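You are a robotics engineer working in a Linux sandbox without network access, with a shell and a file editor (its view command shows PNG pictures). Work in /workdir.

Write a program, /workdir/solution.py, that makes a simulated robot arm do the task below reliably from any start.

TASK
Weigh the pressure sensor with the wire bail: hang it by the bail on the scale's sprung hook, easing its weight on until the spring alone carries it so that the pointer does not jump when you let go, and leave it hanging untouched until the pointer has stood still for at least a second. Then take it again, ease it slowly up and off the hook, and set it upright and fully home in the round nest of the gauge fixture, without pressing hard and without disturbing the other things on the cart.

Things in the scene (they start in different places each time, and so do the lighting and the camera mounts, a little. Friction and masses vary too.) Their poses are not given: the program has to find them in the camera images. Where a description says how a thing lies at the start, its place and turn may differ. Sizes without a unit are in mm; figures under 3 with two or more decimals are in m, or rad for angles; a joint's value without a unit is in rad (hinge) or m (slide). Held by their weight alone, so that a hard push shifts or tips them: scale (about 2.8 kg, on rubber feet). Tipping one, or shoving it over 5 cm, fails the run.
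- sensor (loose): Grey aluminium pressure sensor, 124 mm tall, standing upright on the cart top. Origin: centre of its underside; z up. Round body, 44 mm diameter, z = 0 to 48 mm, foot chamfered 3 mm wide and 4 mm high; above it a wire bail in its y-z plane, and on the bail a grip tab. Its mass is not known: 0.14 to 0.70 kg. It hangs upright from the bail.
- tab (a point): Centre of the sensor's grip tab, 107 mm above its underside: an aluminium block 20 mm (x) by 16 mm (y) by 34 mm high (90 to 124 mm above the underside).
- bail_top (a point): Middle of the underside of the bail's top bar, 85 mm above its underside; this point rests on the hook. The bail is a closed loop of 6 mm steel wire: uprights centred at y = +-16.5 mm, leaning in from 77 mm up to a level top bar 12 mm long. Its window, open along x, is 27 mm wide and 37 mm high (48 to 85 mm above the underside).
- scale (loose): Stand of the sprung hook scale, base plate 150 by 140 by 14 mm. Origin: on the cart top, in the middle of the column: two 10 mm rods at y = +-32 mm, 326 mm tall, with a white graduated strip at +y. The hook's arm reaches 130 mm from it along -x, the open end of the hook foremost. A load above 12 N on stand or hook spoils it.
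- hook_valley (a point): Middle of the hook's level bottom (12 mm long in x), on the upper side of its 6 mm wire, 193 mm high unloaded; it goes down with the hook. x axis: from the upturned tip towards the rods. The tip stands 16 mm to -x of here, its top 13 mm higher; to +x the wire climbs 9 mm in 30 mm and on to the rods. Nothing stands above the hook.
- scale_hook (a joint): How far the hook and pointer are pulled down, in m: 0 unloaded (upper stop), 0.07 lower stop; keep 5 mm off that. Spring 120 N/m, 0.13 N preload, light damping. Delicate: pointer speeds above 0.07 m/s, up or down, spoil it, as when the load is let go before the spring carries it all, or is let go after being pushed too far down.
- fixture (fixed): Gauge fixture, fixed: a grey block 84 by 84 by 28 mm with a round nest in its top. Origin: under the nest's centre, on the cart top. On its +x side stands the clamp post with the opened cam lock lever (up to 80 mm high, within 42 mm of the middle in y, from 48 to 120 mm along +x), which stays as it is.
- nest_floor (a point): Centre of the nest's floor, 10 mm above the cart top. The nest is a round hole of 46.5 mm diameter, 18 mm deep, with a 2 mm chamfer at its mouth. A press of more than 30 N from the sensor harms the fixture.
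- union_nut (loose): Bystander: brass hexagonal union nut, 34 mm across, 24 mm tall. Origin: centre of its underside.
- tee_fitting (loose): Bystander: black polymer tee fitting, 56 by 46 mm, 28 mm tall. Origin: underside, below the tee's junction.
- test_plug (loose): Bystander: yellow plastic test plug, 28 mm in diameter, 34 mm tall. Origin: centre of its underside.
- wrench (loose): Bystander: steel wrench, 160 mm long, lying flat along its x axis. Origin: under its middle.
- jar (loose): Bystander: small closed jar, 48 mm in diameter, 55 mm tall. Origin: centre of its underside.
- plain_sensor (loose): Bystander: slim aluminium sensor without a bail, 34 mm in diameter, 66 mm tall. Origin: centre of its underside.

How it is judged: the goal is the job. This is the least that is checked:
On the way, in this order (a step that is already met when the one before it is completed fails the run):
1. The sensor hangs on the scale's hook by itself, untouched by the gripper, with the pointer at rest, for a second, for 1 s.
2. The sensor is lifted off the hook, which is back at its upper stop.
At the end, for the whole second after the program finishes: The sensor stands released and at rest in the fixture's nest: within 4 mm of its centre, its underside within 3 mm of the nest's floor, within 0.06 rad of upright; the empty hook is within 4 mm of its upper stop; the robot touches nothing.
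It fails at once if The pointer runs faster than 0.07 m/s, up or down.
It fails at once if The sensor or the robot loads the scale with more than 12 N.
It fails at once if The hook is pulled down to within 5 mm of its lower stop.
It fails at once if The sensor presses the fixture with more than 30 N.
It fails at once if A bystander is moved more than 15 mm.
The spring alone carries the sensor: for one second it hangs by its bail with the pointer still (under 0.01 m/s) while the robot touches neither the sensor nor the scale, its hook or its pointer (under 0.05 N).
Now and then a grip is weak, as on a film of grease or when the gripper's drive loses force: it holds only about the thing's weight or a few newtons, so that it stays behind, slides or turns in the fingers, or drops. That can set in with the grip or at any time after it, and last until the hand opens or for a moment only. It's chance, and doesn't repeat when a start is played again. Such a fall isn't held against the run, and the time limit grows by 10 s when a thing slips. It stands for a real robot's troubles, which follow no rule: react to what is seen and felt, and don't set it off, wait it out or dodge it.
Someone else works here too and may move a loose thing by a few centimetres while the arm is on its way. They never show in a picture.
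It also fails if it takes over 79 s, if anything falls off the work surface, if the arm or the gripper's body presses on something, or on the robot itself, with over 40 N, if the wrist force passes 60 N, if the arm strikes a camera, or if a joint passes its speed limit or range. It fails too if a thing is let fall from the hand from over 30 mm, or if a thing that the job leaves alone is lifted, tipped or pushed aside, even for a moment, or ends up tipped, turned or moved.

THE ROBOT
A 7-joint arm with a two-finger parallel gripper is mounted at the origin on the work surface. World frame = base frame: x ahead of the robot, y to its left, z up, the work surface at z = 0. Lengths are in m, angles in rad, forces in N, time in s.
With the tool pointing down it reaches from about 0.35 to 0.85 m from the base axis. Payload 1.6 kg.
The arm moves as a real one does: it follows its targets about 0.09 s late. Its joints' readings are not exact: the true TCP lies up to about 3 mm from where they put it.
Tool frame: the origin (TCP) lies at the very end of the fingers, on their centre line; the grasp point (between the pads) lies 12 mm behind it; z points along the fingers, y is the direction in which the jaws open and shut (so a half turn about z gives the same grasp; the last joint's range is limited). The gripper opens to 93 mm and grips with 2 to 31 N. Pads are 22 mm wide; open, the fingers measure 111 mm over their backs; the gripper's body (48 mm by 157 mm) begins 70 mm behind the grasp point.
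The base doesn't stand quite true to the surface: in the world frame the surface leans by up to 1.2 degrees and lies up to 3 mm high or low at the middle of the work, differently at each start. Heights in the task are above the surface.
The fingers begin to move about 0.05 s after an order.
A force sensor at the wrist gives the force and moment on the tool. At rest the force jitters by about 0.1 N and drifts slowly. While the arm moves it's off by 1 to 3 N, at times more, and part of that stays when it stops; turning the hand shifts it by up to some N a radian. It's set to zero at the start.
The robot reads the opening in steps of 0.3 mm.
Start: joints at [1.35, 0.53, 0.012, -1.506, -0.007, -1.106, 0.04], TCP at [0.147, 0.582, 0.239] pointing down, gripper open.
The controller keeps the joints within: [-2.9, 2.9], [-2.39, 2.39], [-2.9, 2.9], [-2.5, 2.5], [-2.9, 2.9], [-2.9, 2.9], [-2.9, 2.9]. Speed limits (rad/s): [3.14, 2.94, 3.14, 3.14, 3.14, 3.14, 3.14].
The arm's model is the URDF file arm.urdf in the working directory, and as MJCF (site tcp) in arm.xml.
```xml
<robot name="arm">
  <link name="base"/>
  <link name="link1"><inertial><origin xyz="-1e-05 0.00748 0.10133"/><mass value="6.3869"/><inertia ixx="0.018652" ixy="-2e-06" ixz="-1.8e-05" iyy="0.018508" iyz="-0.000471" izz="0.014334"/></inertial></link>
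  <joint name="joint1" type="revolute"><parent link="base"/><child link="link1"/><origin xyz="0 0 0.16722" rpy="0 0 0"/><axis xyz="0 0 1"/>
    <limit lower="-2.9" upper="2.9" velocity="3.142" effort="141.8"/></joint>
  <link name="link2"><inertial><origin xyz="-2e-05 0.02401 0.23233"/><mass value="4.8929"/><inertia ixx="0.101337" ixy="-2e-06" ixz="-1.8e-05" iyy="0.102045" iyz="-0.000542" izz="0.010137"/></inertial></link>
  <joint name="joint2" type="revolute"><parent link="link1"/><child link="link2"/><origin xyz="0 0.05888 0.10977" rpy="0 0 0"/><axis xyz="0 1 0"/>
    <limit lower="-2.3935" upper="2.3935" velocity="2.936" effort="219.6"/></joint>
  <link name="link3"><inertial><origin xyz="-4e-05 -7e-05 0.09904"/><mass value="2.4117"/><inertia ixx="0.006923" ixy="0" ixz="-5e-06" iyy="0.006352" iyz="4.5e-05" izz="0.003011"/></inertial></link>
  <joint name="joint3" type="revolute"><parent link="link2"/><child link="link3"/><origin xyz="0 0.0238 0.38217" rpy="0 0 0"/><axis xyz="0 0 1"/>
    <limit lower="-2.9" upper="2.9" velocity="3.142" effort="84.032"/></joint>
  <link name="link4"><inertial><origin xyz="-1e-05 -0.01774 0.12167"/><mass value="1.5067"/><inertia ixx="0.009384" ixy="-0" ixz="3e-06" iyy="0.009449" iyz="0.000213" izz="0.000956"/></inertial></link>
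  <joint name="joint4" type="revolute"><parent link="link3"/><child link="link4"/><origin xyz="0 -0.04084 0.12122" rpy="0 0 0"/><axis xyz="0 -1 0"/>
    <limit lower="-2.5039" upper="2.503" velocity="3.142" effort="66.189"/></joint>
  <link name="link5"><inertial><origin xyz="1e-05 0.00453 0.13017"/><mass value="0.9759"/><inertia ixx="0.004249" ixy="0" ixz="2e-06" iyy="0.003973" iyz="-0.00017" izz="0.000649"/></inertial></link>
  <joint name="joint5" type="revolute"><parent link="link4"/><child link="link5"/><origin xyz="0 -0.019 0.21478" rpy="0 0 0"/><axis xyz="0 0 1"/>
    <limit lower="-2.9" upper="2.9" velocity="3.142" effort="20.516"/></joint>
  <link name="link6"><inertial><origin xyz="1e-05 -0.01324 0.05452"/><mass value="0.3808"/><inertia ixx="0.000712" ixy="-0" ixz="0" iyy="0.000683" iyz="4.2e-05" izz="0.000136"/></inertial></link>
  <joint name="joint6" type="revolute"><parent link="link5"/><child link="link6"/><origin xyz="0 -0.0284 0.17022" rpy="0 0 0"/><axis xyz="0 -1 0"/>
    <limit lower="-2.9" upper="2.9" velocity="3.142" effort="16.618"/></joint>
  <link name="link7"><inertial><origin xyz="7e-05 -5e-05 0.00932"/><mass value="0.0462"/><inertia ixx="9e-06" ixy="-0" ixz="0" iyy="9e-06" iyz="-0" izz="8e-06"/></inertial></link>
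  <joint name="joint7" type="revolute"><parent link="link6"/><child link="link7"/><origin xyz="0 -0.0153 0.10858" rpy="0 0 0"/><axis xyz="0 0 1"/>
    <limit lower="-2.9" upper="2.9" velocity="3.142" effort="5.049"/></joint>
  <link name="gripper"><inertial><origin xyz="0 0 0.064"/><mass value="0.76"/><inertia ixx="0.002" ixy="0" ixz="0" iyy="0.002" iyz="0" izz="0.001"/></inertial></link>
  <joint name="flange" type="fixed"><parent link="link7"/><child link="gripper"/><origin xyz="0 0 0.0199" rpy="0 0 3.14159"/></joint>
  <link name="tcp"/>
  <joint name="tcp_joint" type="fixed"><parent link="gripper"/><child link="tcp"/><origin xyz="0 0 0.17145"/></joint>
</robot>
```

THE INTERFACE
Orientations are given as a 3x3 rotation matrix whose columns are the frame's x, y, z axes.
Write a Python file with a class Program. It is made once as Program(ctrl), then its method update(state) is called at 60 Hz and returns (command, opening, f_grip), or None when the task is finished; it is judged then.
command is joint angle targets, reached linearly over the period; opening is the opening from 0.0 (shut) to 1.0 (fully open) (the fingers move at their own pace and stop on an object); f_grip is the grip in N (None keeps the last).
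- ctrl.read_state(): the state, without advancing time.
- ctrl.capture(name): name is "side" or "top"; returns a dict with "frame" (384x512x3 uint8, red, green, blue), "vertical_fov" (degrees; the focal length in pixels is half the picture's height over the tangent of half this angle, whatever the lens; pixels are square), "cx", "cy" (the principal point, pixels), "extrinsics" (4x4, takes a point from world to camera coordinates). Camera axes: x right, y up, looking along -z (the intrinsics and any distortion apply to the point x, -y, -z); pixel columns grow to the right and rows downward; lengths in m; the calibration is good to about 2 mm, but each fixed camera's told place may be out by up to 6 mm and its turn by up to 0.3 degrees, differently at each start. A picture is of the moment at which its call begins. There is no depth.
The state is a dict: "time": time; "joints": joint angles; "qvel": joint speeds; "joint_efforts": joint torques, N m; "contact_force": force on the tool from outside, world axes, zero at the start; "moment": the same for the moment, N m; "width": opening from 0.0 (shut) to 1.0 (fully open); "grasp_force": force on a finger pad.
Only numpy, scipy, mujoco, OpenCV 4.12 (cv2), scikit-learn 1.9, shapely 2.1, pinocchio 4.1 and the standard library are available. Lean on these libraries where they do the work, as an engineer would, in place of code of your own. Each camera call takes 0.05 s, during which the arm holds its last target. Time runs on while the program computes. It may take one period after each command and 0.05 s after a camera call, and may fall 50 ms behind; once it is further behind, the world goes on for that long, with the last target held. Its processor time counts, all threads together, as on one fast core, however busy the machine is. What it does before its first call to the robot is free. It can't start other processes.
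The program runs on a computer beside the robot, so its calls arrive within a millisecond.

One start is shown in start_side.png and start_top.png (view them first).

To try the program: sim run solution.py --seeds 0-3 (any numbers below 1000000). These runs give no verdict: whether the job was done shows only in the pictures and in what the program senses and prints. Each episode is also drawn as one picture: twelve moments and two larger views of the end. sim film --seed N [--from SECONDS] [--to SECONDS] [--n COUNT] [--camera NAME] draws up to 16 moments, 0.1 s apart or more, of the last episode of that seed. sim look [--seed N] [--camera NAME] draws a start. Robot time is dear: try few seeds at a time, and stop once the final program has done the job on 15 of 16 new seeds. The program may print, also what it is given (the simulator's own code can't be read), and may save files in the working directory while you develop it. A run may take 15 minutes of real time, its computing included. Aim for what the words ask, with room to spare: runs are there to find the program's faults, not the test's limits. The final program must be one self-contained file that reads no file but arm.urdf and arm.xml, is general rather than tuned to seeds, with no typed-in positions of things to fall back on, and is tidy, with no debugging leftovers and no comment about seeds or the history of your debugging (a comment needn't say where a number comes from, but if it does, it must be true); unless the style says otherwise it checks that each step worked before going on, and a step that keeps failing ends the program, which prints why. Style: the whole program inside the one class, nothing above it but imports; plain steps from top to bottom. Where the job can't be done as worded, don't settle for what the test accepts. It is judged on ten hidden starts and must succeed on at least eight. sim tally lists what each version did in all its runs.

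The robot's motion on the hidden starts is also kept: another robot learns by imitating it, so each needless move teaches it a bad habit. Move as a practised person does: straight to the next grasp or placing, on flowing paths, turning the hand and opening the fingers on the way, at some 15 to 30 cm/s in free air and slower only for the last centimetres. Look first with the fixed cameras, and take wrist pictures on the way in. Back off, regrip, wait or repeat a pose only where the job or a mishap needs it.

View /workdir/start_side.png

View /workdir/start_top.png

```bash
cd /workdir; ls -la; cat arm.xml; sim --help; nproc; python -V
```

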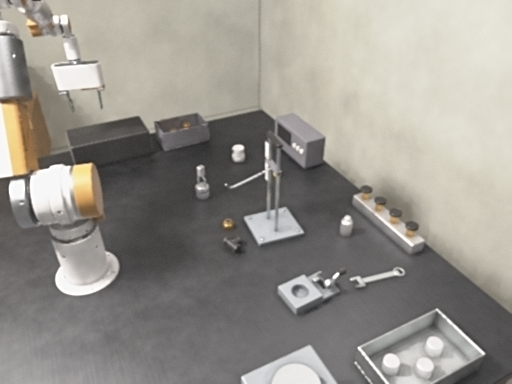

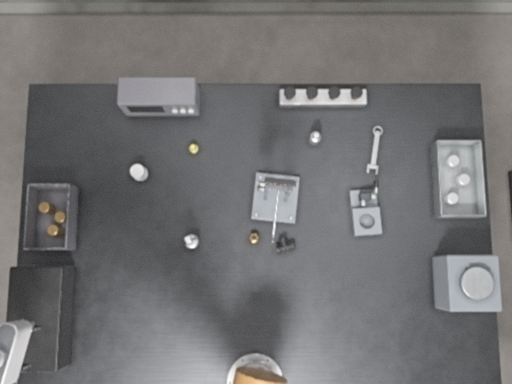

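```text
total 488
drwxr-xr-x  3 agent agent   4096 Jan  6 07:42 .
drwxr-xr-x 23 root  root    4096 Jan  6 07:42 ..
-rw-r--r--  1 agent agent   3467 Jan  1  1970 arm.urdf
-rw-r--r--  1 agent agent   2404 Jan  1  1970 arm.xml
drwxr-xr-x  2 agent agent   4096 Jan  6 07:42 pics
-rw-r--r--  1 agent agent 241264 Jan  1  1970 start_side.png
-rw-r--r--  1 agent agent 237486 Jan  1  1970 start_top.png
<mujoco model="arm">
  <compiler angle="radian" eulerseq="XYZ"/>
  <worldbody>
    <body name="link1" pos="0 0 0.16722" euler="0 0 0">
      <joint name="joint1" axis="0 0 1" range="-2.9 2.9" armature="4.08"/>
      <inertial pos="-1e-05 0.00748 0.10133" mass="6.3869" fullinertia="0.018652 0.018508 0.014334 -2e-06 -1.8e-05 -0.000471"/>
      <body name="link2" pos="0 0.05888 0.10977" euler="0 0 0">
        <joint name="joint2" axis="0 1 0" range="-2.3935 2.3935" armature="10.9"/>
        <inertial pos="-2e-05 0.02401 0.23233" mass="4.8929" fullinertia="0.101337 0.102045 0.010137 -2e-06 -1.8e-05 -0.000542"/>
        <body name="link3" pos="0 0.0238 0.38217" euler="0 0 0">
          <joint name="joint3" axis="0 0 1" range="-2.9 2.9" armature="2.23"/>
          <inertial pos="-4e-05 -7e-05 0.09904" mass="2.4117" fullinertia="0.006923 0.006352 0.003011 0 -5e-06 4.5e-05"/>
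          <body name="link4" pos="0 -0.04084 0.12122" euler="0 0 0">
            <joint name="joint4" axis="0 -1 0" range="-2.5039 2.503" armature="1.46"/>
            <inertial pos="-1e-05 -0.01774 0.12167" mass="1.5067" fullinertia="0.009384 0.009449 0.000956 -0 3e-06 0.000213"/>
            <body name="link5" pos="0 -0.019 0.21478" euler="0 0 0">
              <joint name="joint5" axis="0 0 1" range="-2.9 2.9" armature="0.145"/>
              <inertial pos="1e-05 0.00453 0.13017" mass="0.9759" fullinertia="0.004249 0.003973 0.000649 0 2e-06 -0.00017"/>
              <body name="link6" pos="0 -0.0284 0.17022" euler="0 0 0">
                <joint name="joint6" axis="0 -1 0" range="-2.9 2.9" armature="0.119"/>
                <inertial pos="1e-05 -0.01324 0.05452" mass="0.3808" fullinertia="0.000712 0.000683 0.000136 -0 0 4.2e-05"/>
                <body name="link7" pos="0 -0.0153 0.10858" euler="0 0 0">
                  <joint name="joint7" axis="0 0 1" range="-2.9 2.9" armature="0.00913"/>
                  <inertial pos="7e-05 -5e-05 0.00932" mass="0.0462" fullinertia="9e-06 9e-06 8e-06 -0 0 -0"/>
                  <body name="gripper" pos="0 0 0.0199" euler="0 0 3.14159">
                    <inertial pos="0 0 0.064" mass="0.76" diaginertia="0.002 0.002 0.001"/>
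                    <site name="tcp" pos="0 0 0.17145"/>
                  </body>
                </body>
              </body>
            </body>
          </body>
        </body>
      </body>
    </body>
  </worldbody>
</mujoco>usage: sim [-h] {run,look,film,tally} ...

positional arguments:
  {run,look,film,tally}

options:
  -h, --help            show this help message and exit
4
Python 3.13.15
```

```bash
cd /workdir; sim run --help; sim look --help; sim film --help; sim tally --help; sim look --seed 1; ls pics
```

```text
usage: sim run [-h] [--seeds SEEDS] [--film] program

positional arguments:
  program

options:
  -h, --help     show this help message and exit
  --seeds SEEDS
  --film
usage: sim look [-h] [--seed SEED] [--camera CAMERA]

options:
  -h, --help       show this help message and exit
  --seed SEED
  --camera CAMERA
usage: sim film [-h] [--seed SEED] [--from START] [--to STOP] [--n N]
                [--camera CAMERA]

options:
  -h, --help       show this help message and exit
  --seed SEED
  --from START
  --to STOP
  --n N
  --camera CAMERA
usage: sim tally [-h] [program]

positional arguments:
  program

options:
  -h, --help  show this help message and exit
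picture: /workdir/pics/look_1.png
look_1.png
```

View /workdir/pics/look_1.png

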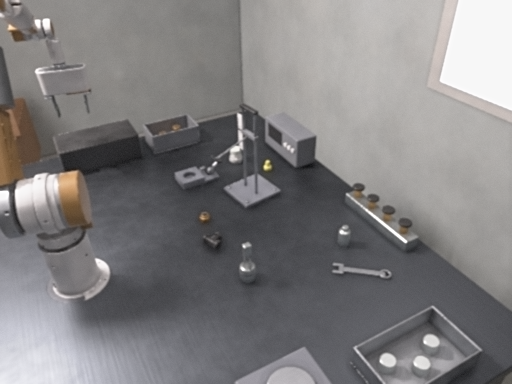

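```bash
cd /workdir; mkdir -p data dev; cat > dev/grab.py <<'E'
import numpy as np, pickle, os, time
class Program:
    def __init__(s, ctrl):
        s.c=ctrl
    def update(s, st):
        d={n:[s.c.capture(n) for i in range(4)] for n in ('top','side')}
        d['st']=st
        k=len(os.listdir('/workdir/data'))
        pickle.dump(d,open('/workdir/data/g%d.pkl'%time.time_ns(),'wb'))
        print(st, {n:{k:v for k,v in d[n][0].items() if k!='frame'} for n in ('top','side')})
        return None
E
time sim run dev/grab.py --seeds 0-1; ls -l data pics
```

```text
seed 0: ran (1.7 s)
  peaks (forces smoothed over 0.04 s; joint_speed as a share of its limit): {'wrist_N': 0.02, 'joint_speed': 0.0}
  printed:
    {'time': 0.0, 'joints': array([ 1.35018373,  0.53067708,  0.01190402, -1.50615831, -0.00658077,
           -1.10616062,  0.04043186]), 'qvel': array([-1.06878769e-03, -3.38241966e-04, -7.81590159e-04,  2.54471612e-05,
            2.63916290e-04,  1.65504810e-03,  7.93553818e-05]), 'joint_efforts': array([-5.48309159e-02, -2.95025381e+01, -1.29822750e+00,  8.55386546e+00,
           -4.21377094e-01, -4.54799169e-03,  3.30990915e-02]), 'contact_force': array([0., 0., 0.]), 'moment': array([-0.0026917 , -0.00174109, -0.00404874]), 'grasp_force': 0.0, 'width': 0.9990345419437888} {'top': {'vertical_fov': 41.85278529137968, 'cx': 254.4249554415641, 'cy': 196.0050189688352, 'extrinsics': array([[-0.00732469, -0.99992248, -0.01006933, -0.02303387],
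           [ 0.9894074 , -0.00870686,  0.14490406, -0.56372728],
           [-0.1449805 , -0.0089013 ,  0.98939447, -1.52102534],
           [ 0.        ,  0.        ,  0.        ,  1.        ]])}, 'side': {'vertical_fov': 47.73158328578281, 'cx': 251.89981887608218, 'cy': 186.671193065832, 'extrinsics': array([[ 0.89195076, -0.45213015,  0.00147165, -0.50443892],
           [ 0.24953113,  0.4949777 ,  0.8323048 , -0.23500515],
           [-0.37703853, -0.74200768,  0.55431629, -1.21377338],
           [ 0.        ,  0.        ,  0.        ,  1.        ]])}}
seed 1: ran (1.7 s)
  peaks (forces smoothed over 0.04 s; joint_speed as a share of its limit): {'wrist_N': 0.02, 'joint_speed': 0.0}
  printed:
    {'time': 0.0, 'joints': array([ 1.3502204 ,  0.52992652,  0.01188292, -1.50618425, -0.00656368,
           -1.10611971,  0.04039137]), 'qvel': array([-1.16716452e-03, -5.81794186e-06,  1.87153871e-03,  2.37929106e-04,
            5.62978417e-04,  2.26107862e-03,  9.19207117e-04]), 'joint_efforts': array([ -0.54273692, -31.13967805,  -1.38757153,   8.6920674 ,
            -0.41473348,   0.03777361,   0.03255479]), 'contact_force': array([0., 0., 0.]), 'moment': array([ 0.00399534, -0.00914114,  0.0027045 ]), 'grasp_force': 0.0, 'width': 0.9990345419437888} {'top': {'vertical_fov': 41.85278529137968, 'cx': 254.4249554415641, 'cy': 196.0050189688352, 'extrinsics': array([[-2.00335365e-02, -9.99793821e-01, -3.31255981e-03,
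             7.67887226e-04],
           [ 9.90564604e-01, -2.02976653e-02,  1.35535123e-01,
            -5.60567918e-01],
           [-1.35574415e-01, -5.66056672e-04,  9.90767005e-01,
            -1.54649572e+00],
           [ 0.00000000e+00,  0.00000000e+00,  0.00000000e+00,
             1.00000000e+00]])}, 'side': {'vertical_fov': 47.73158328578281, 'cx': 251.89981887608218, 'cy': 186.671193065832, 'extrinsics': array([[ 0.88178289, -0.47020518, -0.03695977, -0.48831895],
           [ 0.29910867,  0.49688963,  0.81463778, -0.26262581],
           [-0.36468198, -0.72938864,  0.57879121, -1.21775719],
           [ 0.        ,  0.        ,  0.        ,  1.        ]])}}
2 run
data:
total 9224
-rw-r--r-- 1 agent agent 4721287 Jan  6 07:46 g1799221561751396849.pkl
-rw-r--r-- 1 agent agent 4721287 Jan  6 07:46 g1799221562065512453.pkl

pics:
total 232
-rw-r--r-- 1 agent agent 236672 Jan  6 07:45 look_1.png

real	0m2.543s
user	0m0.028s
sys	0m0.000s
```

```bash
cd /workdir; sed -i '/print(st/d' dev/grab.py; sim run dev/grab.py --seeds 2-23 | grep -c ran; ls data | wc -l; cat > dev/common.py <<'E'
import numpy as np, pickle, glob, cv2
F=sorted(glob.glob('/workdir/data/g*.pkl'))
def load(i): return pickle.load(open(F[i],'rb'))
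def mean(d,n): return np.mean([c['frame'] for c in d[n]],0).astype(np.float32)
def save(p,im): cv2.imwrite('/workdir/pics/'+p,np.clip(im,0,255).astype(np.uint8)[...,::-1] if im.ndim==3 else np.clip(im,0,255).astype(np.uint8))
def proj(c,P):
    E=c['extrinsics']; f=192/np.tan(np.radians(c['vertical_fov'])/2)
    Q=np.asarray(P)@E[:3,:3].T+E[:3,3]
    return np.stack([c['cx']+f*Q[...,0]/-Q[...,2], c['cy']-f*Q[...,1]/-Q[...,2]],-1)
E
cd dev; python -c "
from common import *
for n in ('top','side'):
  for k in range(2):
    ims=[load(i)[n][0]['frame'] for i in range(12*k,12*k+12)]
    save(f'{n}{k}.png',np.vstack([np.hstack(ims[r*4:r*4+4]) for r in range(3)]))
for i in range(6):
  d=load(i)
  for n in ('top','side'):
    E=d[n][0]['extrinsics'];print(n,np.linalg.inv(E)[:3,3].round(3),np.std([c['frame'] for c in d[n]],0,ddof=1).mean())
"
```

View /workdir/pics/top0.png

View /workdir/pics/side0.png

```text
22
24
top [ 0.346 -0.011  1.608] 1.670078247059653
side [ 0.065 -0.987  0.901] 1.31989812911067
top [ 0.337 -0.041  1.586] 1.6404573166862617
side [ 0.051 -1.012  0.869] 1.2998568990518078
top [ 0.312 -0.022  1.604] 1.7662786246202151
side [ 0.013 -0.984  0.86 ] 1.3682561986154875
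top [ 0.325 -0.019  1.609] 1.7612969837909087
side [ 0.043 -0.997  0.898] 1.3338247965292045
top [ 0.33  -0.029  1.595] 1.7479406469517433
side [ 0.034 -1.007  0.88 ] 1.271851509332629
top [ 0.339 -0.021  1.614] 1.7266044692992826
side [ 0.077 -1.012  0.918] 1.2729787043514922
```

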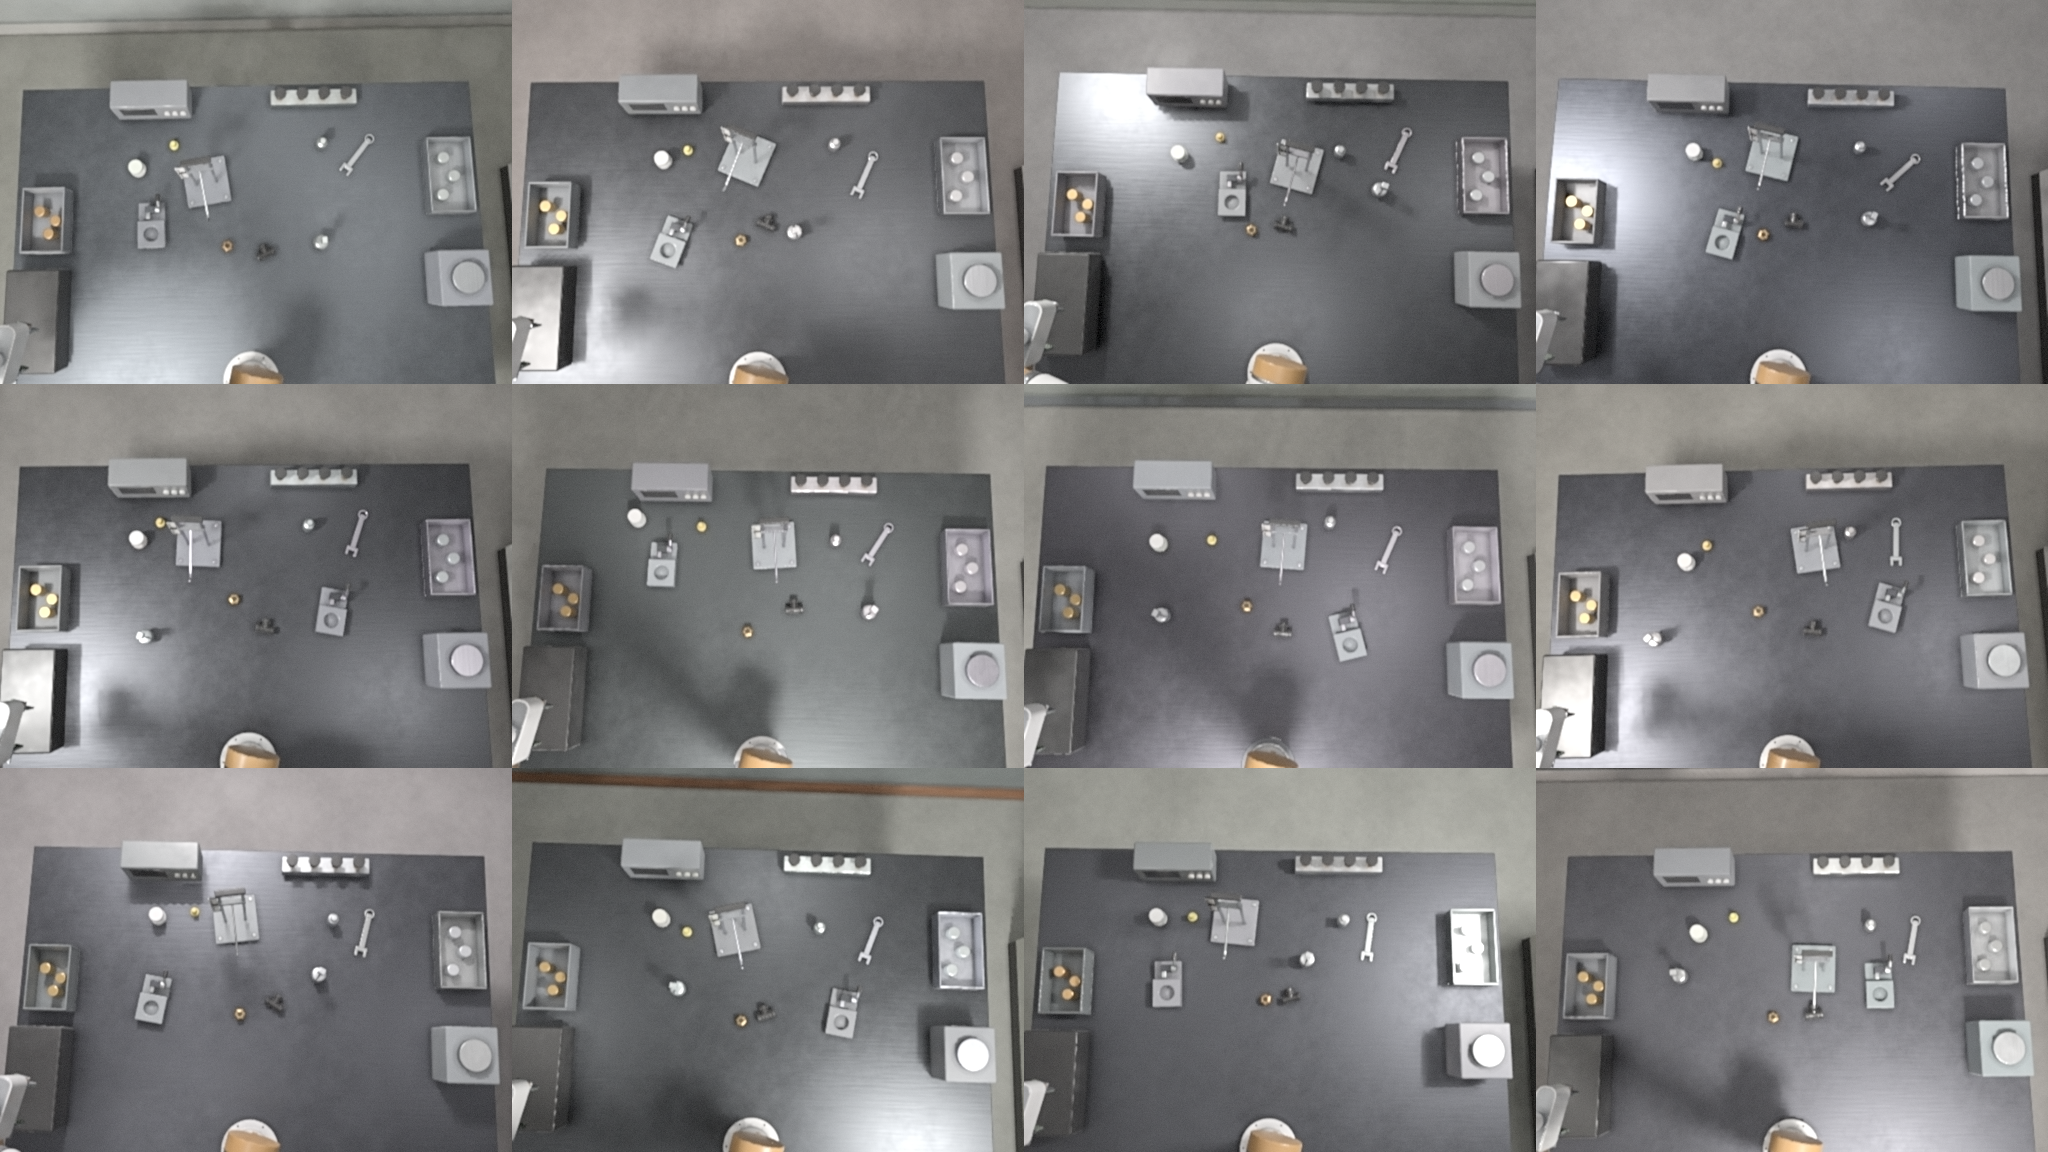

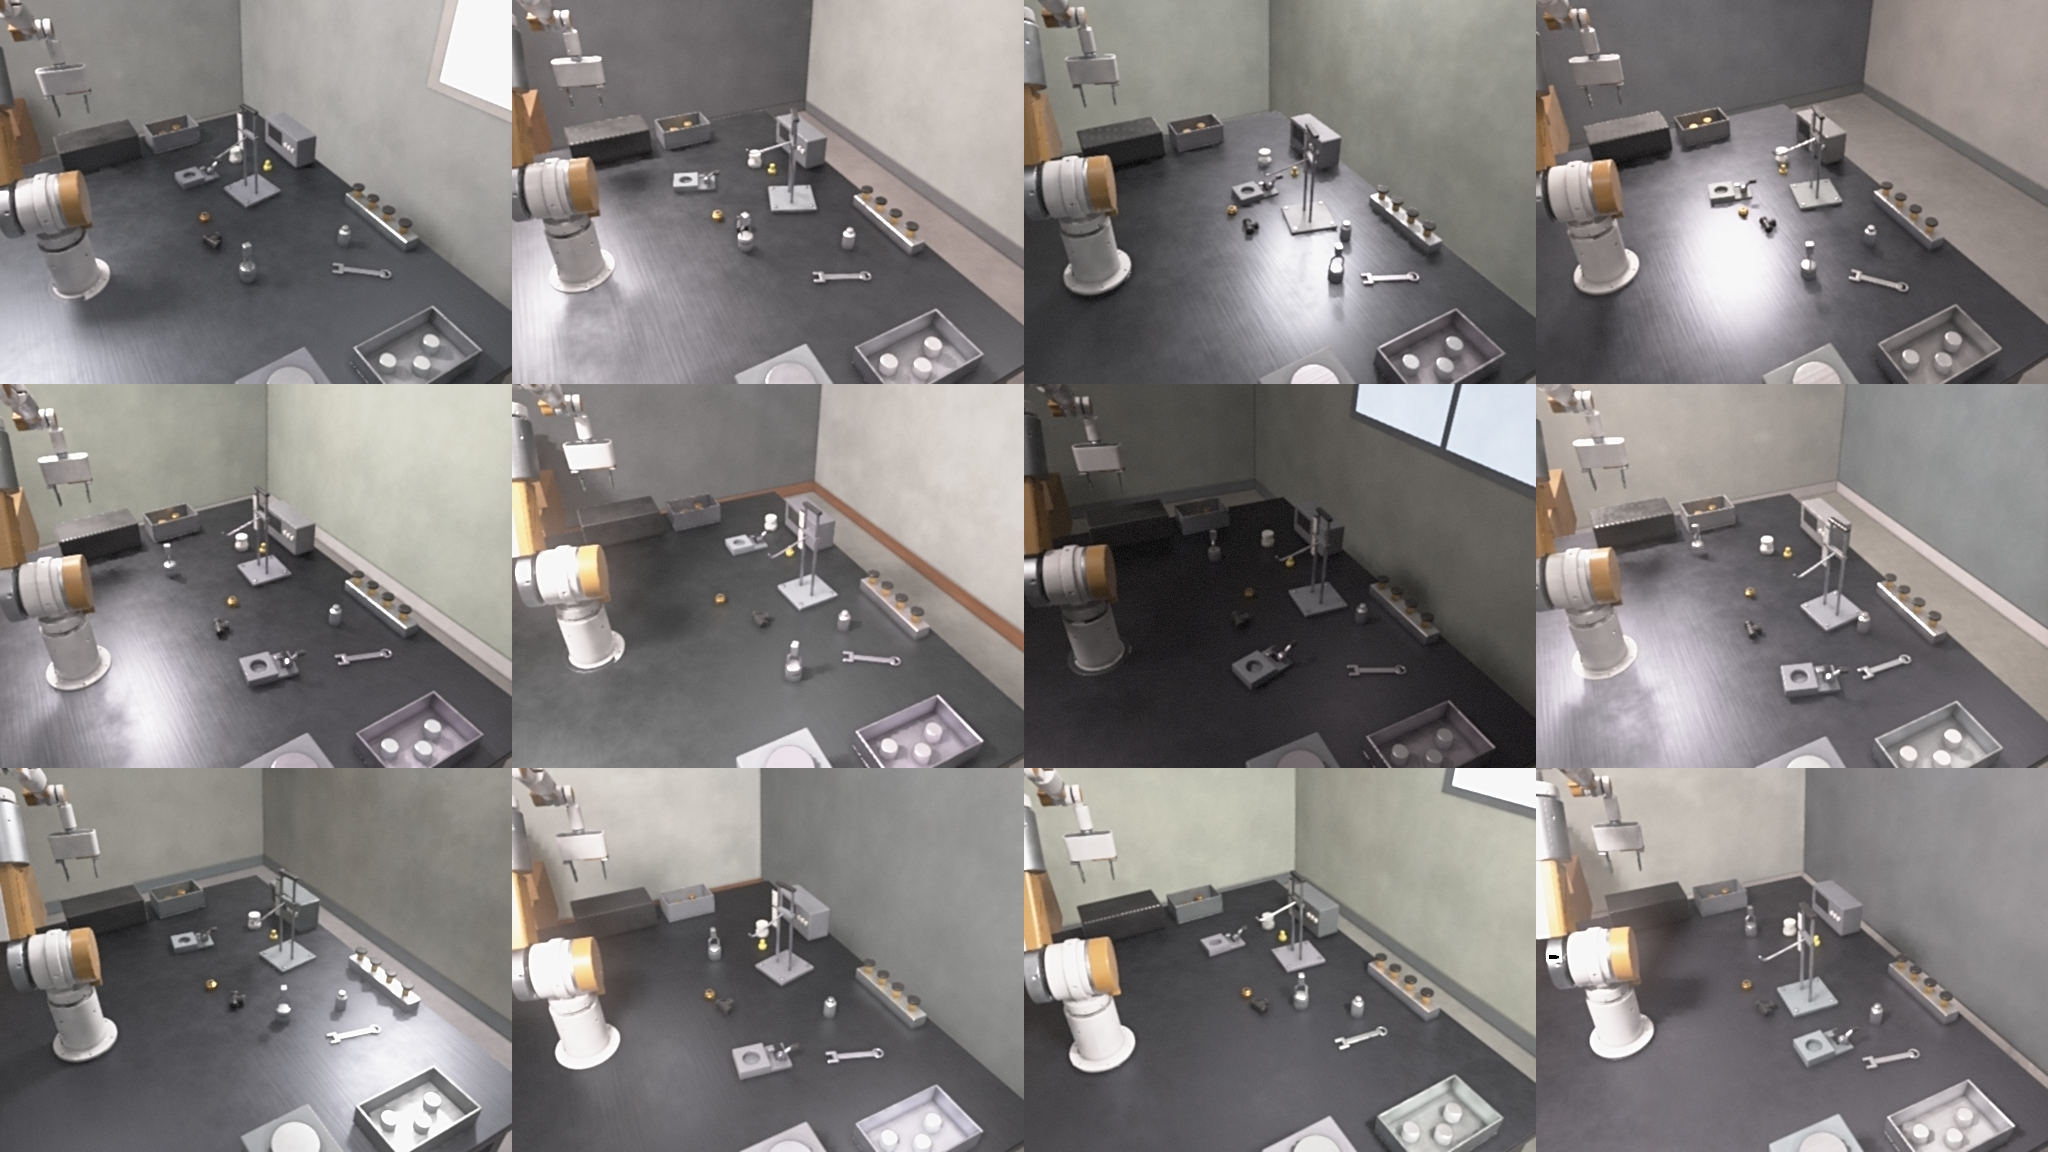

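```bash
cd /workdir/dev; cat > z.py <<'E'
from common import *
# hand-picked centres in the mosaics
top=[(321,242),(282,231),(357,189),(333,218),(145,252),(358,227),(137,230),(116,254),(319,206),(165,219),(283,190),(142,206)]
side=[(247,263),(232,233),(312,264),(272,261),(169,176),(281,278),(190,162),(160,155),(283,236),(202,177),(277,223),(214,153)]
def crop(im,c,w,h,z):
    return cv2.resize(cv2.getRectSubPix(im,(w,h),c),None,fx=z,fy=z,interpolation=cv2.INTER_CUBIC)
rows=[]
for k in range(2):
    rows.append(np.hstack([crop(mean(load(i),'top'),top[i],32,32,10) for i in range(6*k,6*k+6)]))
    rows.append(np.hstack([crop(mean(load(i),'side'),side[i],32,50,10) for i in range(6*k,6*k+6)]))
save('z.png',np.vstack(rows))
save('z2.png',np.vstack([np.hstack([crop(mean(load(i),'top'),c,200,110,5),crop(mean(load(i),'side'),s,200,110,5)]) for i,c,s in ((0,(200,200),(230,158)),(7,(320,200),(300,190)),(7,(320,200),(300,270)))]))
E
python z.py
```

View /workdir/pics/z.png

View /workdir/pics/z2.png

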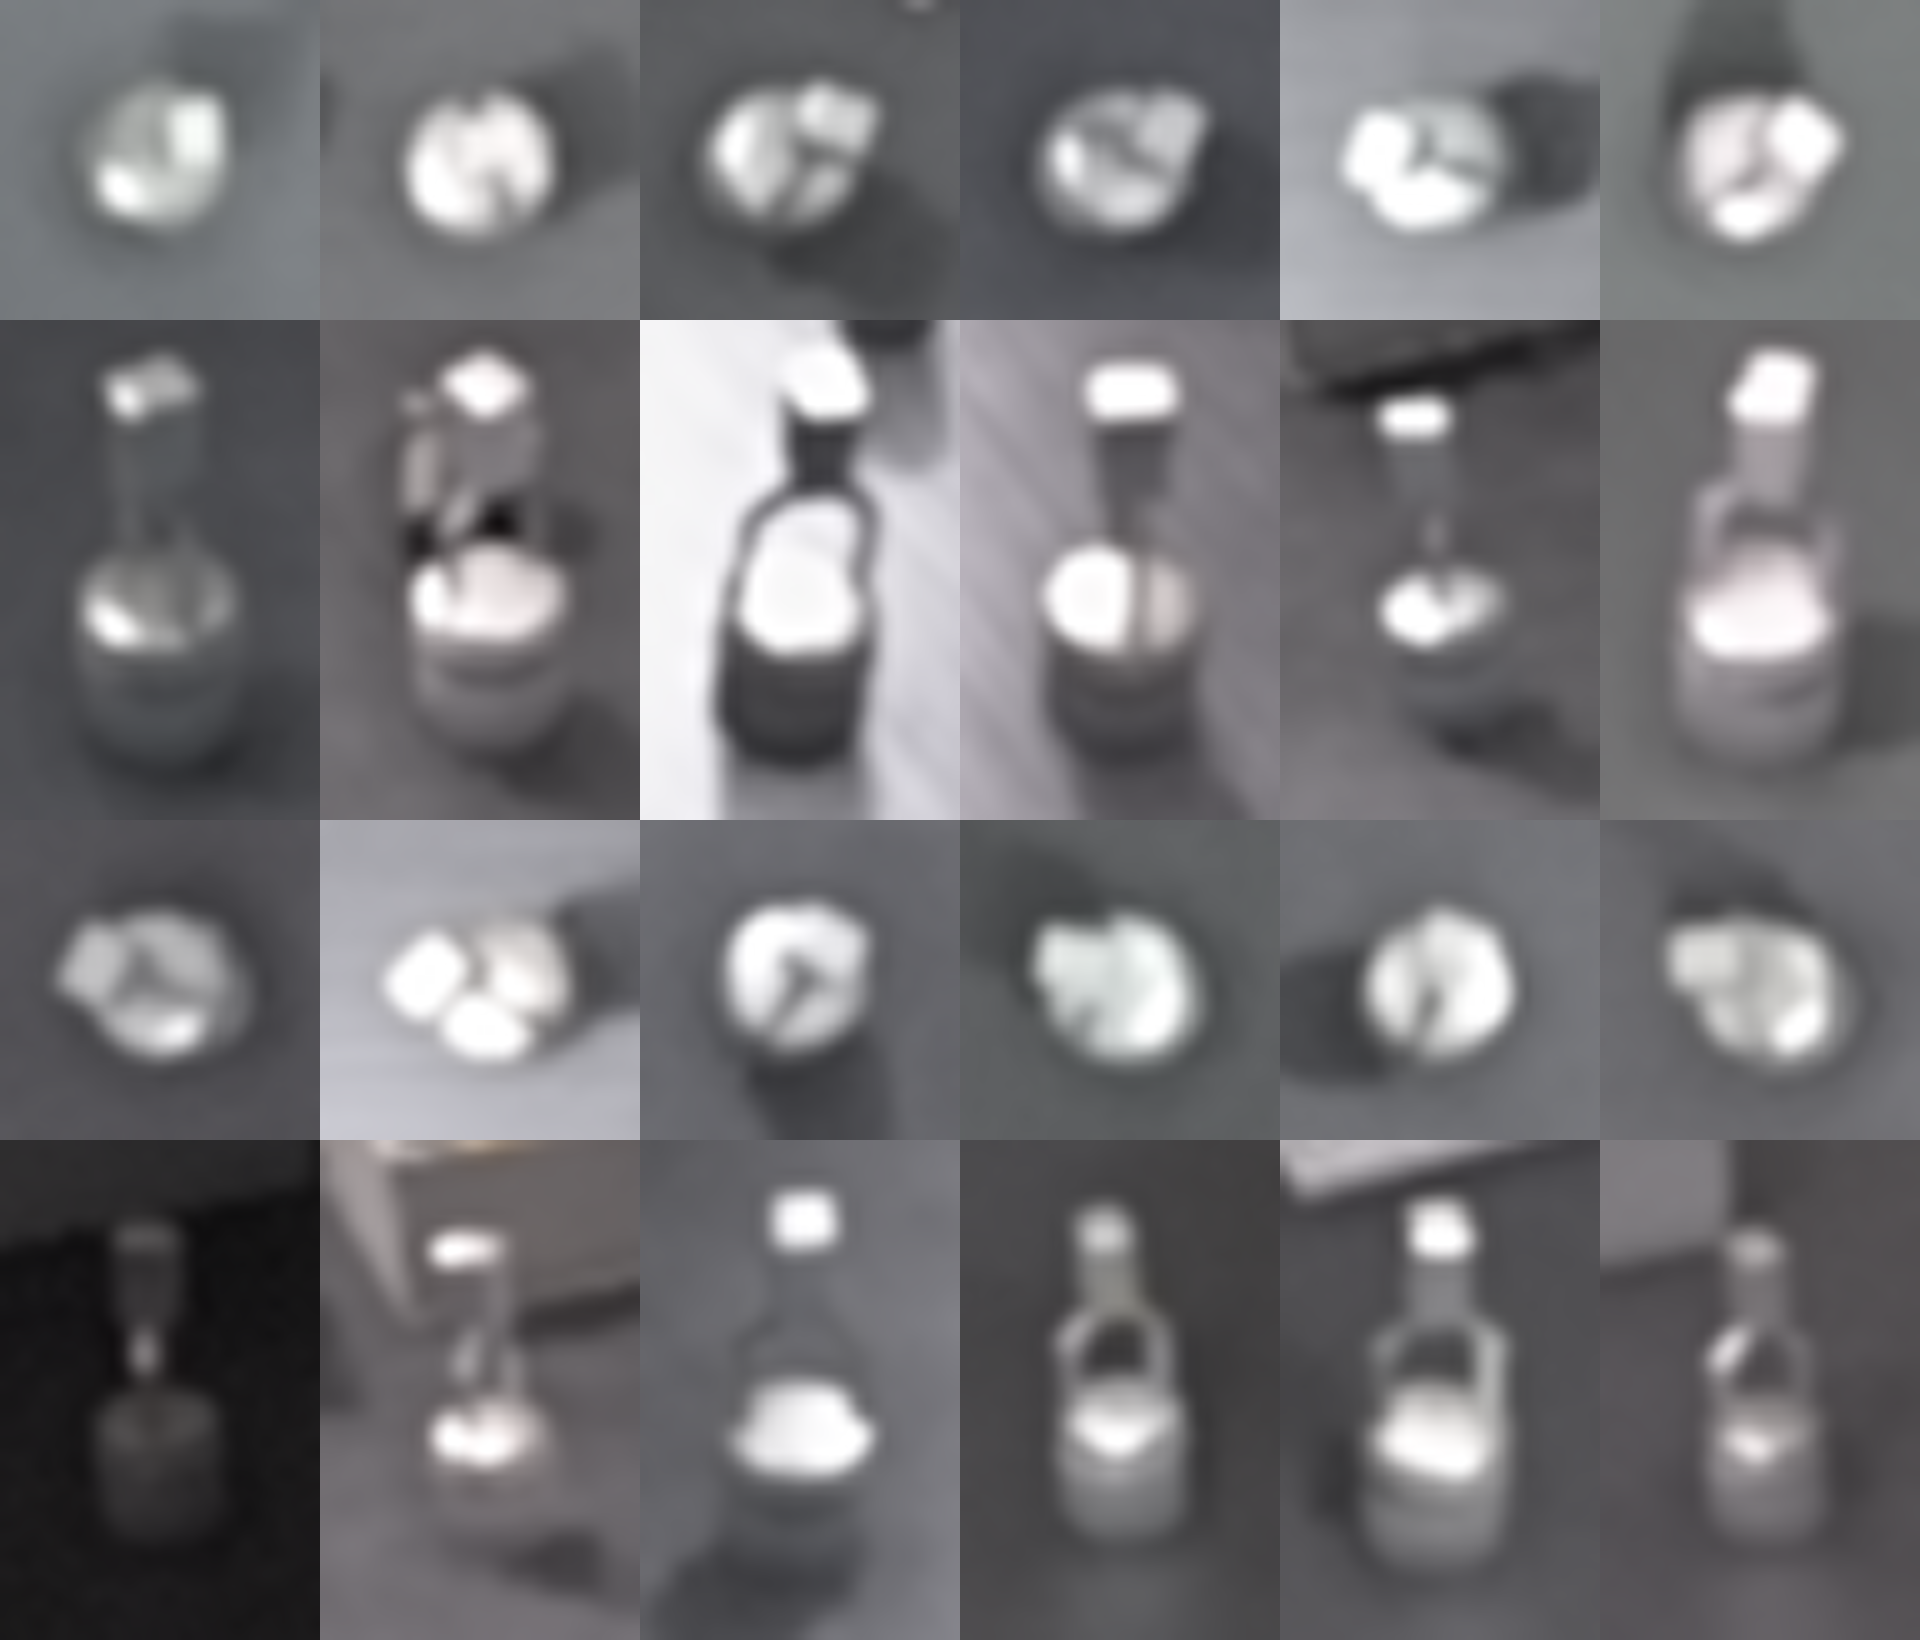

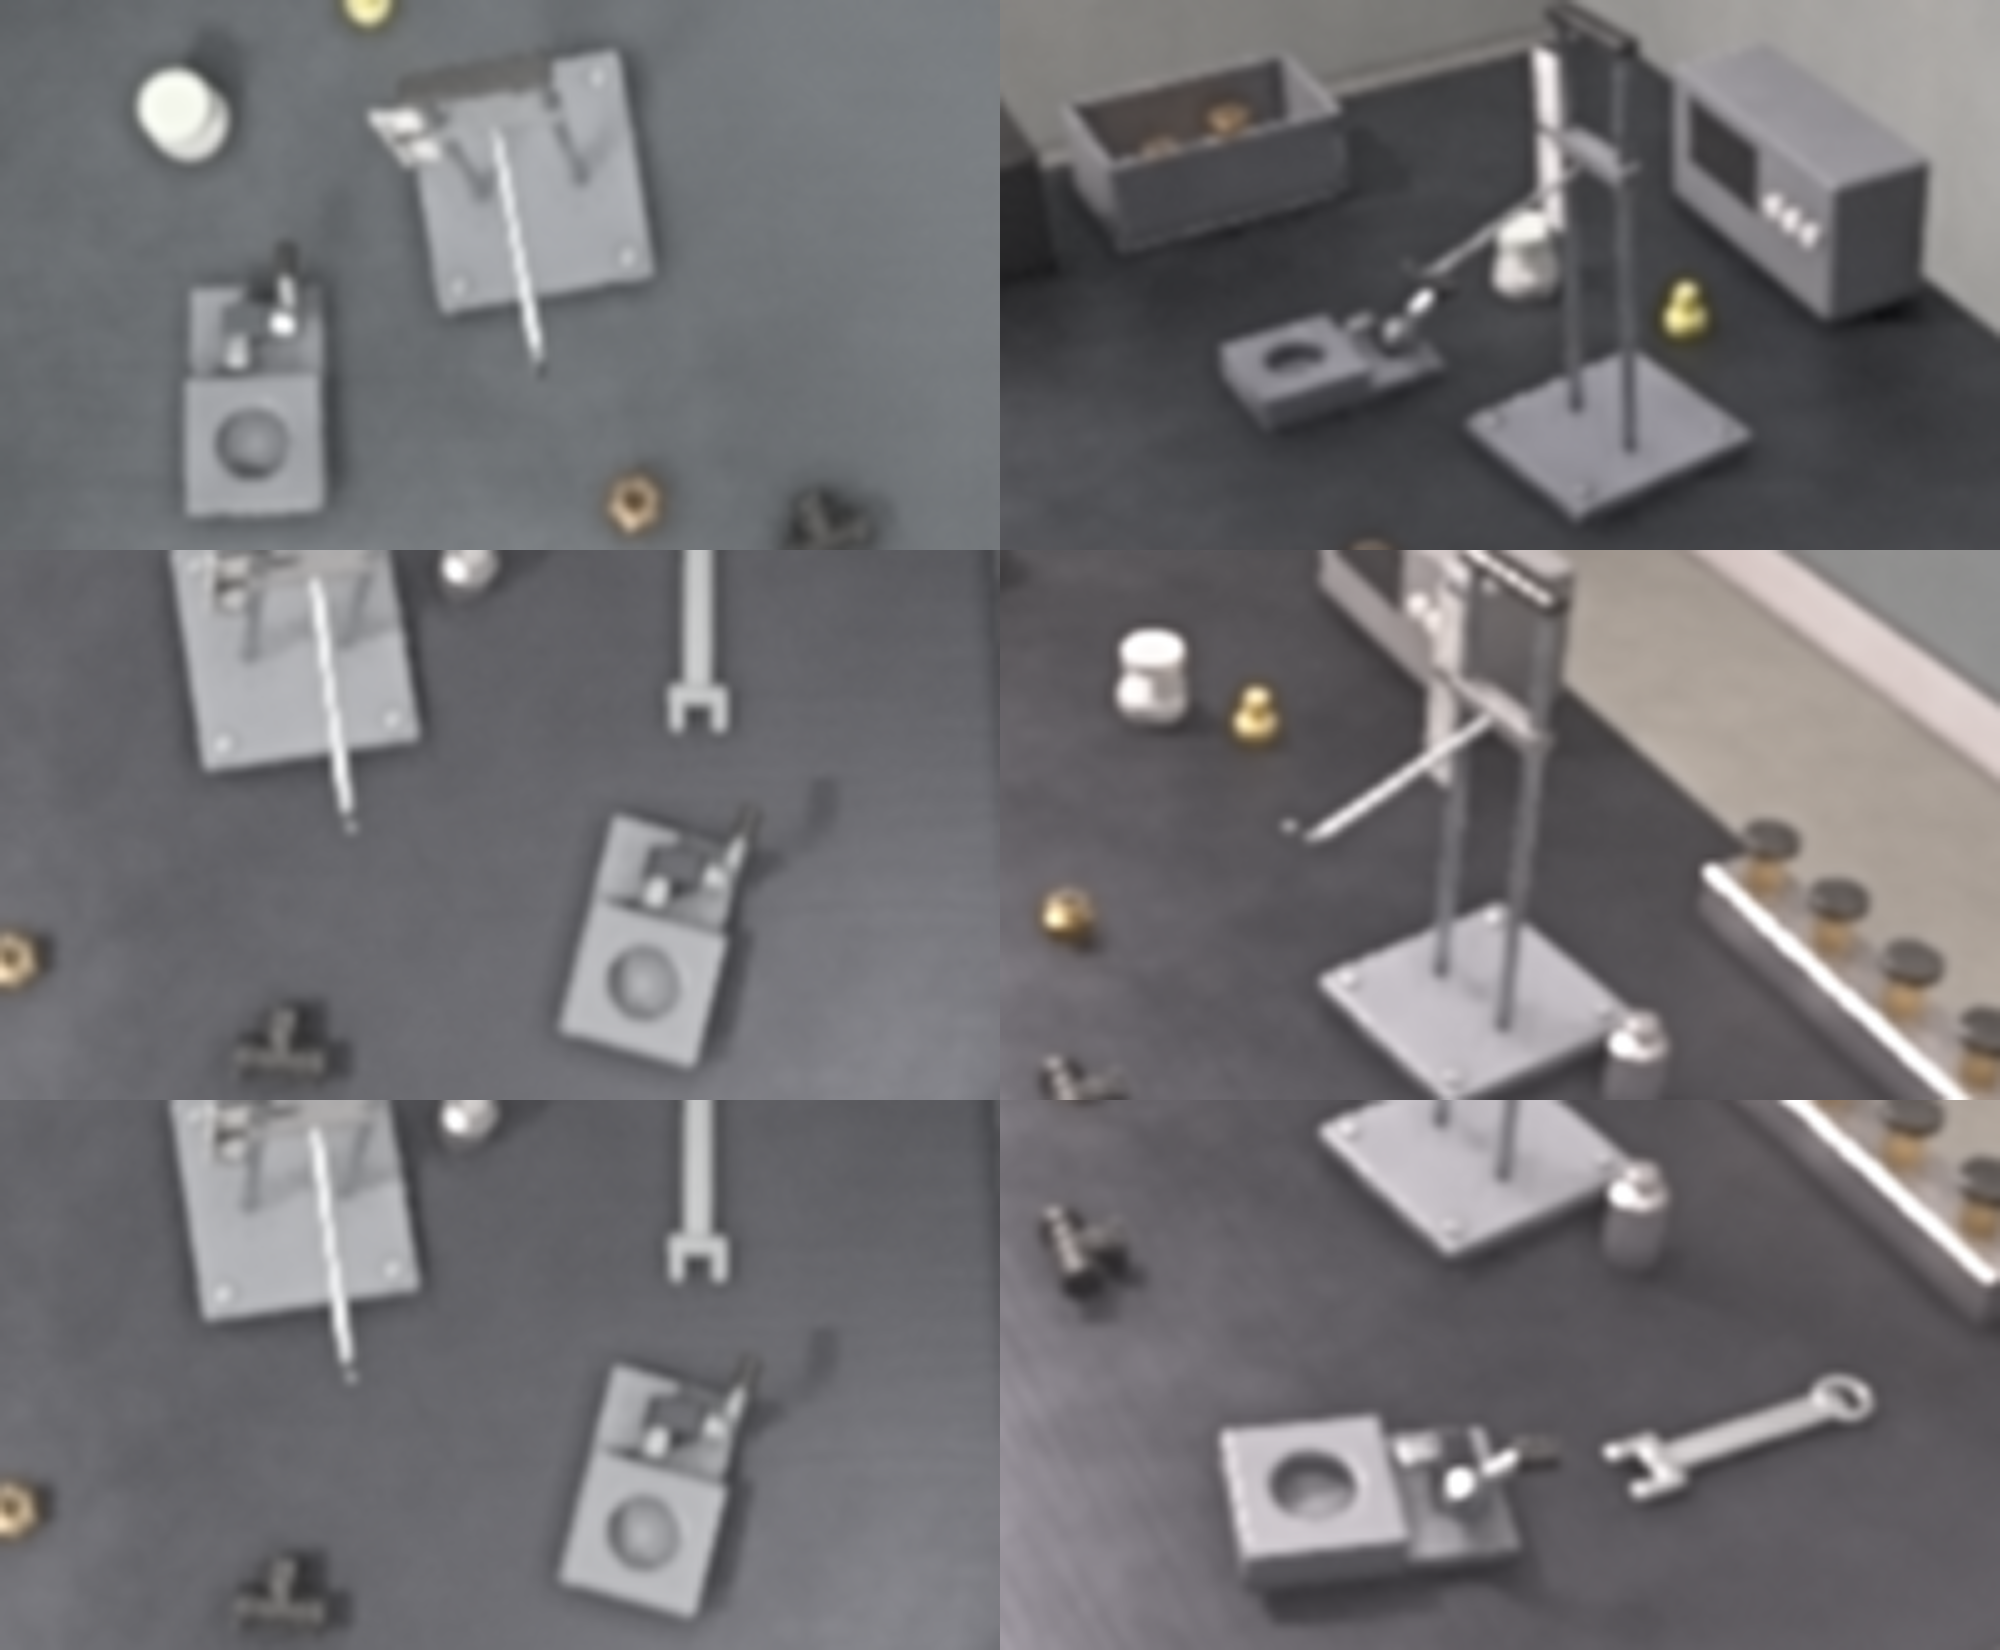

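```bash
cd /workdir; cat > dev/exp1.py <<'E'
import numpy as np, pickle, time, mujoco
from scipy.spatial.transform import Rotation as Rot
class Program:
    def __init__(s, ctrl):
        s.c=ctrl; s.m=mujoco.MjModel.from_xml_path('arm.xml'); s.d=mujoco.MjData(s.m)
        s.g=s.run(); s.log=[]; s.pics=[]; s.op=1.; s.f=20; s.tag=''
    def fk(s,q):
        s.d.qpos[:]=q; mujoco.mj_kinematics(s.m,s.d); mujoco.mj_comPos(s.m,s.d)
        return s.d.site_xpos[0].copy(), s.d.site_xmat[0].reshape(3,3).copy()
    def R(s,a): return np.array([[np.cos(a),np.sin(a),0],[np.sin(a),-np.cos(a),0],[0,0,-1]])
    def ik(s,p,a):
        q=s.q.copy(); J=np.zeros((6,7))
        for i in range(4):
            P,R=s.fk(q); mujoco.mj_jacSite(s.m,s.d,J[:3],J[3:],0)
            e=np.r_[p-P,Rot.from_matrix(s.R(a)@R.T).as_rotvec()]
            k=[0,1,3,4,5,6]; q[k]+=np.linalg.solve(J[:,k],e)
        s.q=q; s.p=np.array(p); s.a=a
    def move(s,p,a,T,lin=False):
        p0,a0=s.p,s.a; n=int(T*60)
        for i in range(1,n+1):
            u=i/n; u=u if lin else u**3*(10-15*u+6*u*u)
            s.ik(p0+(np.array(p)-p0)*u,a0+(a-a0)*u); yield
    def wait(s,T):
        for i in range(int(T*60)): yield
    def pic(s): s.pics.append(dict(st=s.c.read_state(),top=[s.c.capture('top')],side=[s.c.capture('side')]))
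    def run(s):
        s.q=s.st['joints'].copy(); s.p,R=s.fk(s.q); s.a=np.arctan2(R[1,0],R[0,0]); print(s.p,R,s.a)
        a=np.pi*np.round((s.a-1.35)/np.pi)
        s.pic(); yield from s.wait(1)
        yield from s.move([.47,.25,.2],a+.5,2.5); yield from s.wait(1); s.pic()
        yield from s.move([.47,.25,.16],a+.5,1); yield from s.wait(1)
        s.op=.2; yield from s.wait(1); s.pic()
        yield from s.move([.47,.25,.2],a+.5,1); yield from s.wait(1)
        yield from s.move([.42,0,.24],a,2); yield from s.wait(1); s.pic()
        yield from s.move([.42,0,.2],a,2,True); yield from s.wait(1)
        yield from s.move([.42,0,.19],a,2,True); yield from s.wait(1)
        yield from s.move([.42,0,.2],a,2,True); yield from s.wait(1)
        yield from s.move([.42,0,.24],a,1,True); yield from s.wait(1)
        s.op=1
        yield from s.move([.47,-.25,.18],a-.6,2); yield from s.wait(1); s.pic()
        pickle.dump((s.log,s.pics),open('/workdir/data/e%d.pkl'%time.time_ns(),'wb'))
    def update(s, st):
        s.st=st
        try: next(s.g)
        except StopIteration: return None
        s.log.append(dict(st,p=s.p,tcp=s.fk(st['joints'])[0],qc=s.q))
        return s.q,s.op,s.f
E
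sim run dev/exp1.py --seeds 0-1; python -c "import matplotlib; print(matplotlib.__version__)"; ls pics data | grep -v ^g
```

```text
seed 0: ran (28.3 s)
  peaks (forces smoothed over 0.04 s; joint_speed as a share of its limit): {'wrist_N': 0.37, 'joint_speed': 0.21}
  printed:
    [0.14702836 0.58139251 0.23786298] [[ 2.45288818e-01  9.69449956e-01 -4.23237123e-04]
     [ 9.69449083e-01 -2.45289167e-01 -1.30409658e-03]
     [-1.36807186e-03 -9.04265301e-05 -9.99999060e-01]] 1.322978488973948
seed 1: ran (28.3 s)
  peaks (forces smoothed over 0.04 s; joint_speed as a share of its limit): {'wrist_N': 0.38, 'joint_speed': 0.21}
  printed:
    [0.14701945 0.58142281 0.23830439] [[ 2.45239129e-01  9.69462584e-01 -2.60522208e-04]
     [ 9.69462431e-01 -2.45239240e-01 -5.56262285e-04]
     [-6.03165740e-04 -1.16149215e-04 -9.99999811e-01]] 1.323029934809808
seed 0 drawn, picture: /workdir/pics/film_26_0.png
seed 1 drawn, picture: /workdir/pics/film_26_1.png
2 run
data:
e1799221707917539615.pkl
e1799221708185474447.pkl

pics:
film_26_0.png
film_26_1.png
look_1.png
side0.png
side1.png
top0.png
top1.png
z.png
z2.png
Traceback (most recent call last):
  File "<string>", line 1, in <module>
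    import matplotlib; print(matplotlib.__version__)
    ^^^^^^^^^^^^^^^^^
ModuleNotFoundError: No module named 'matplotlib'
```

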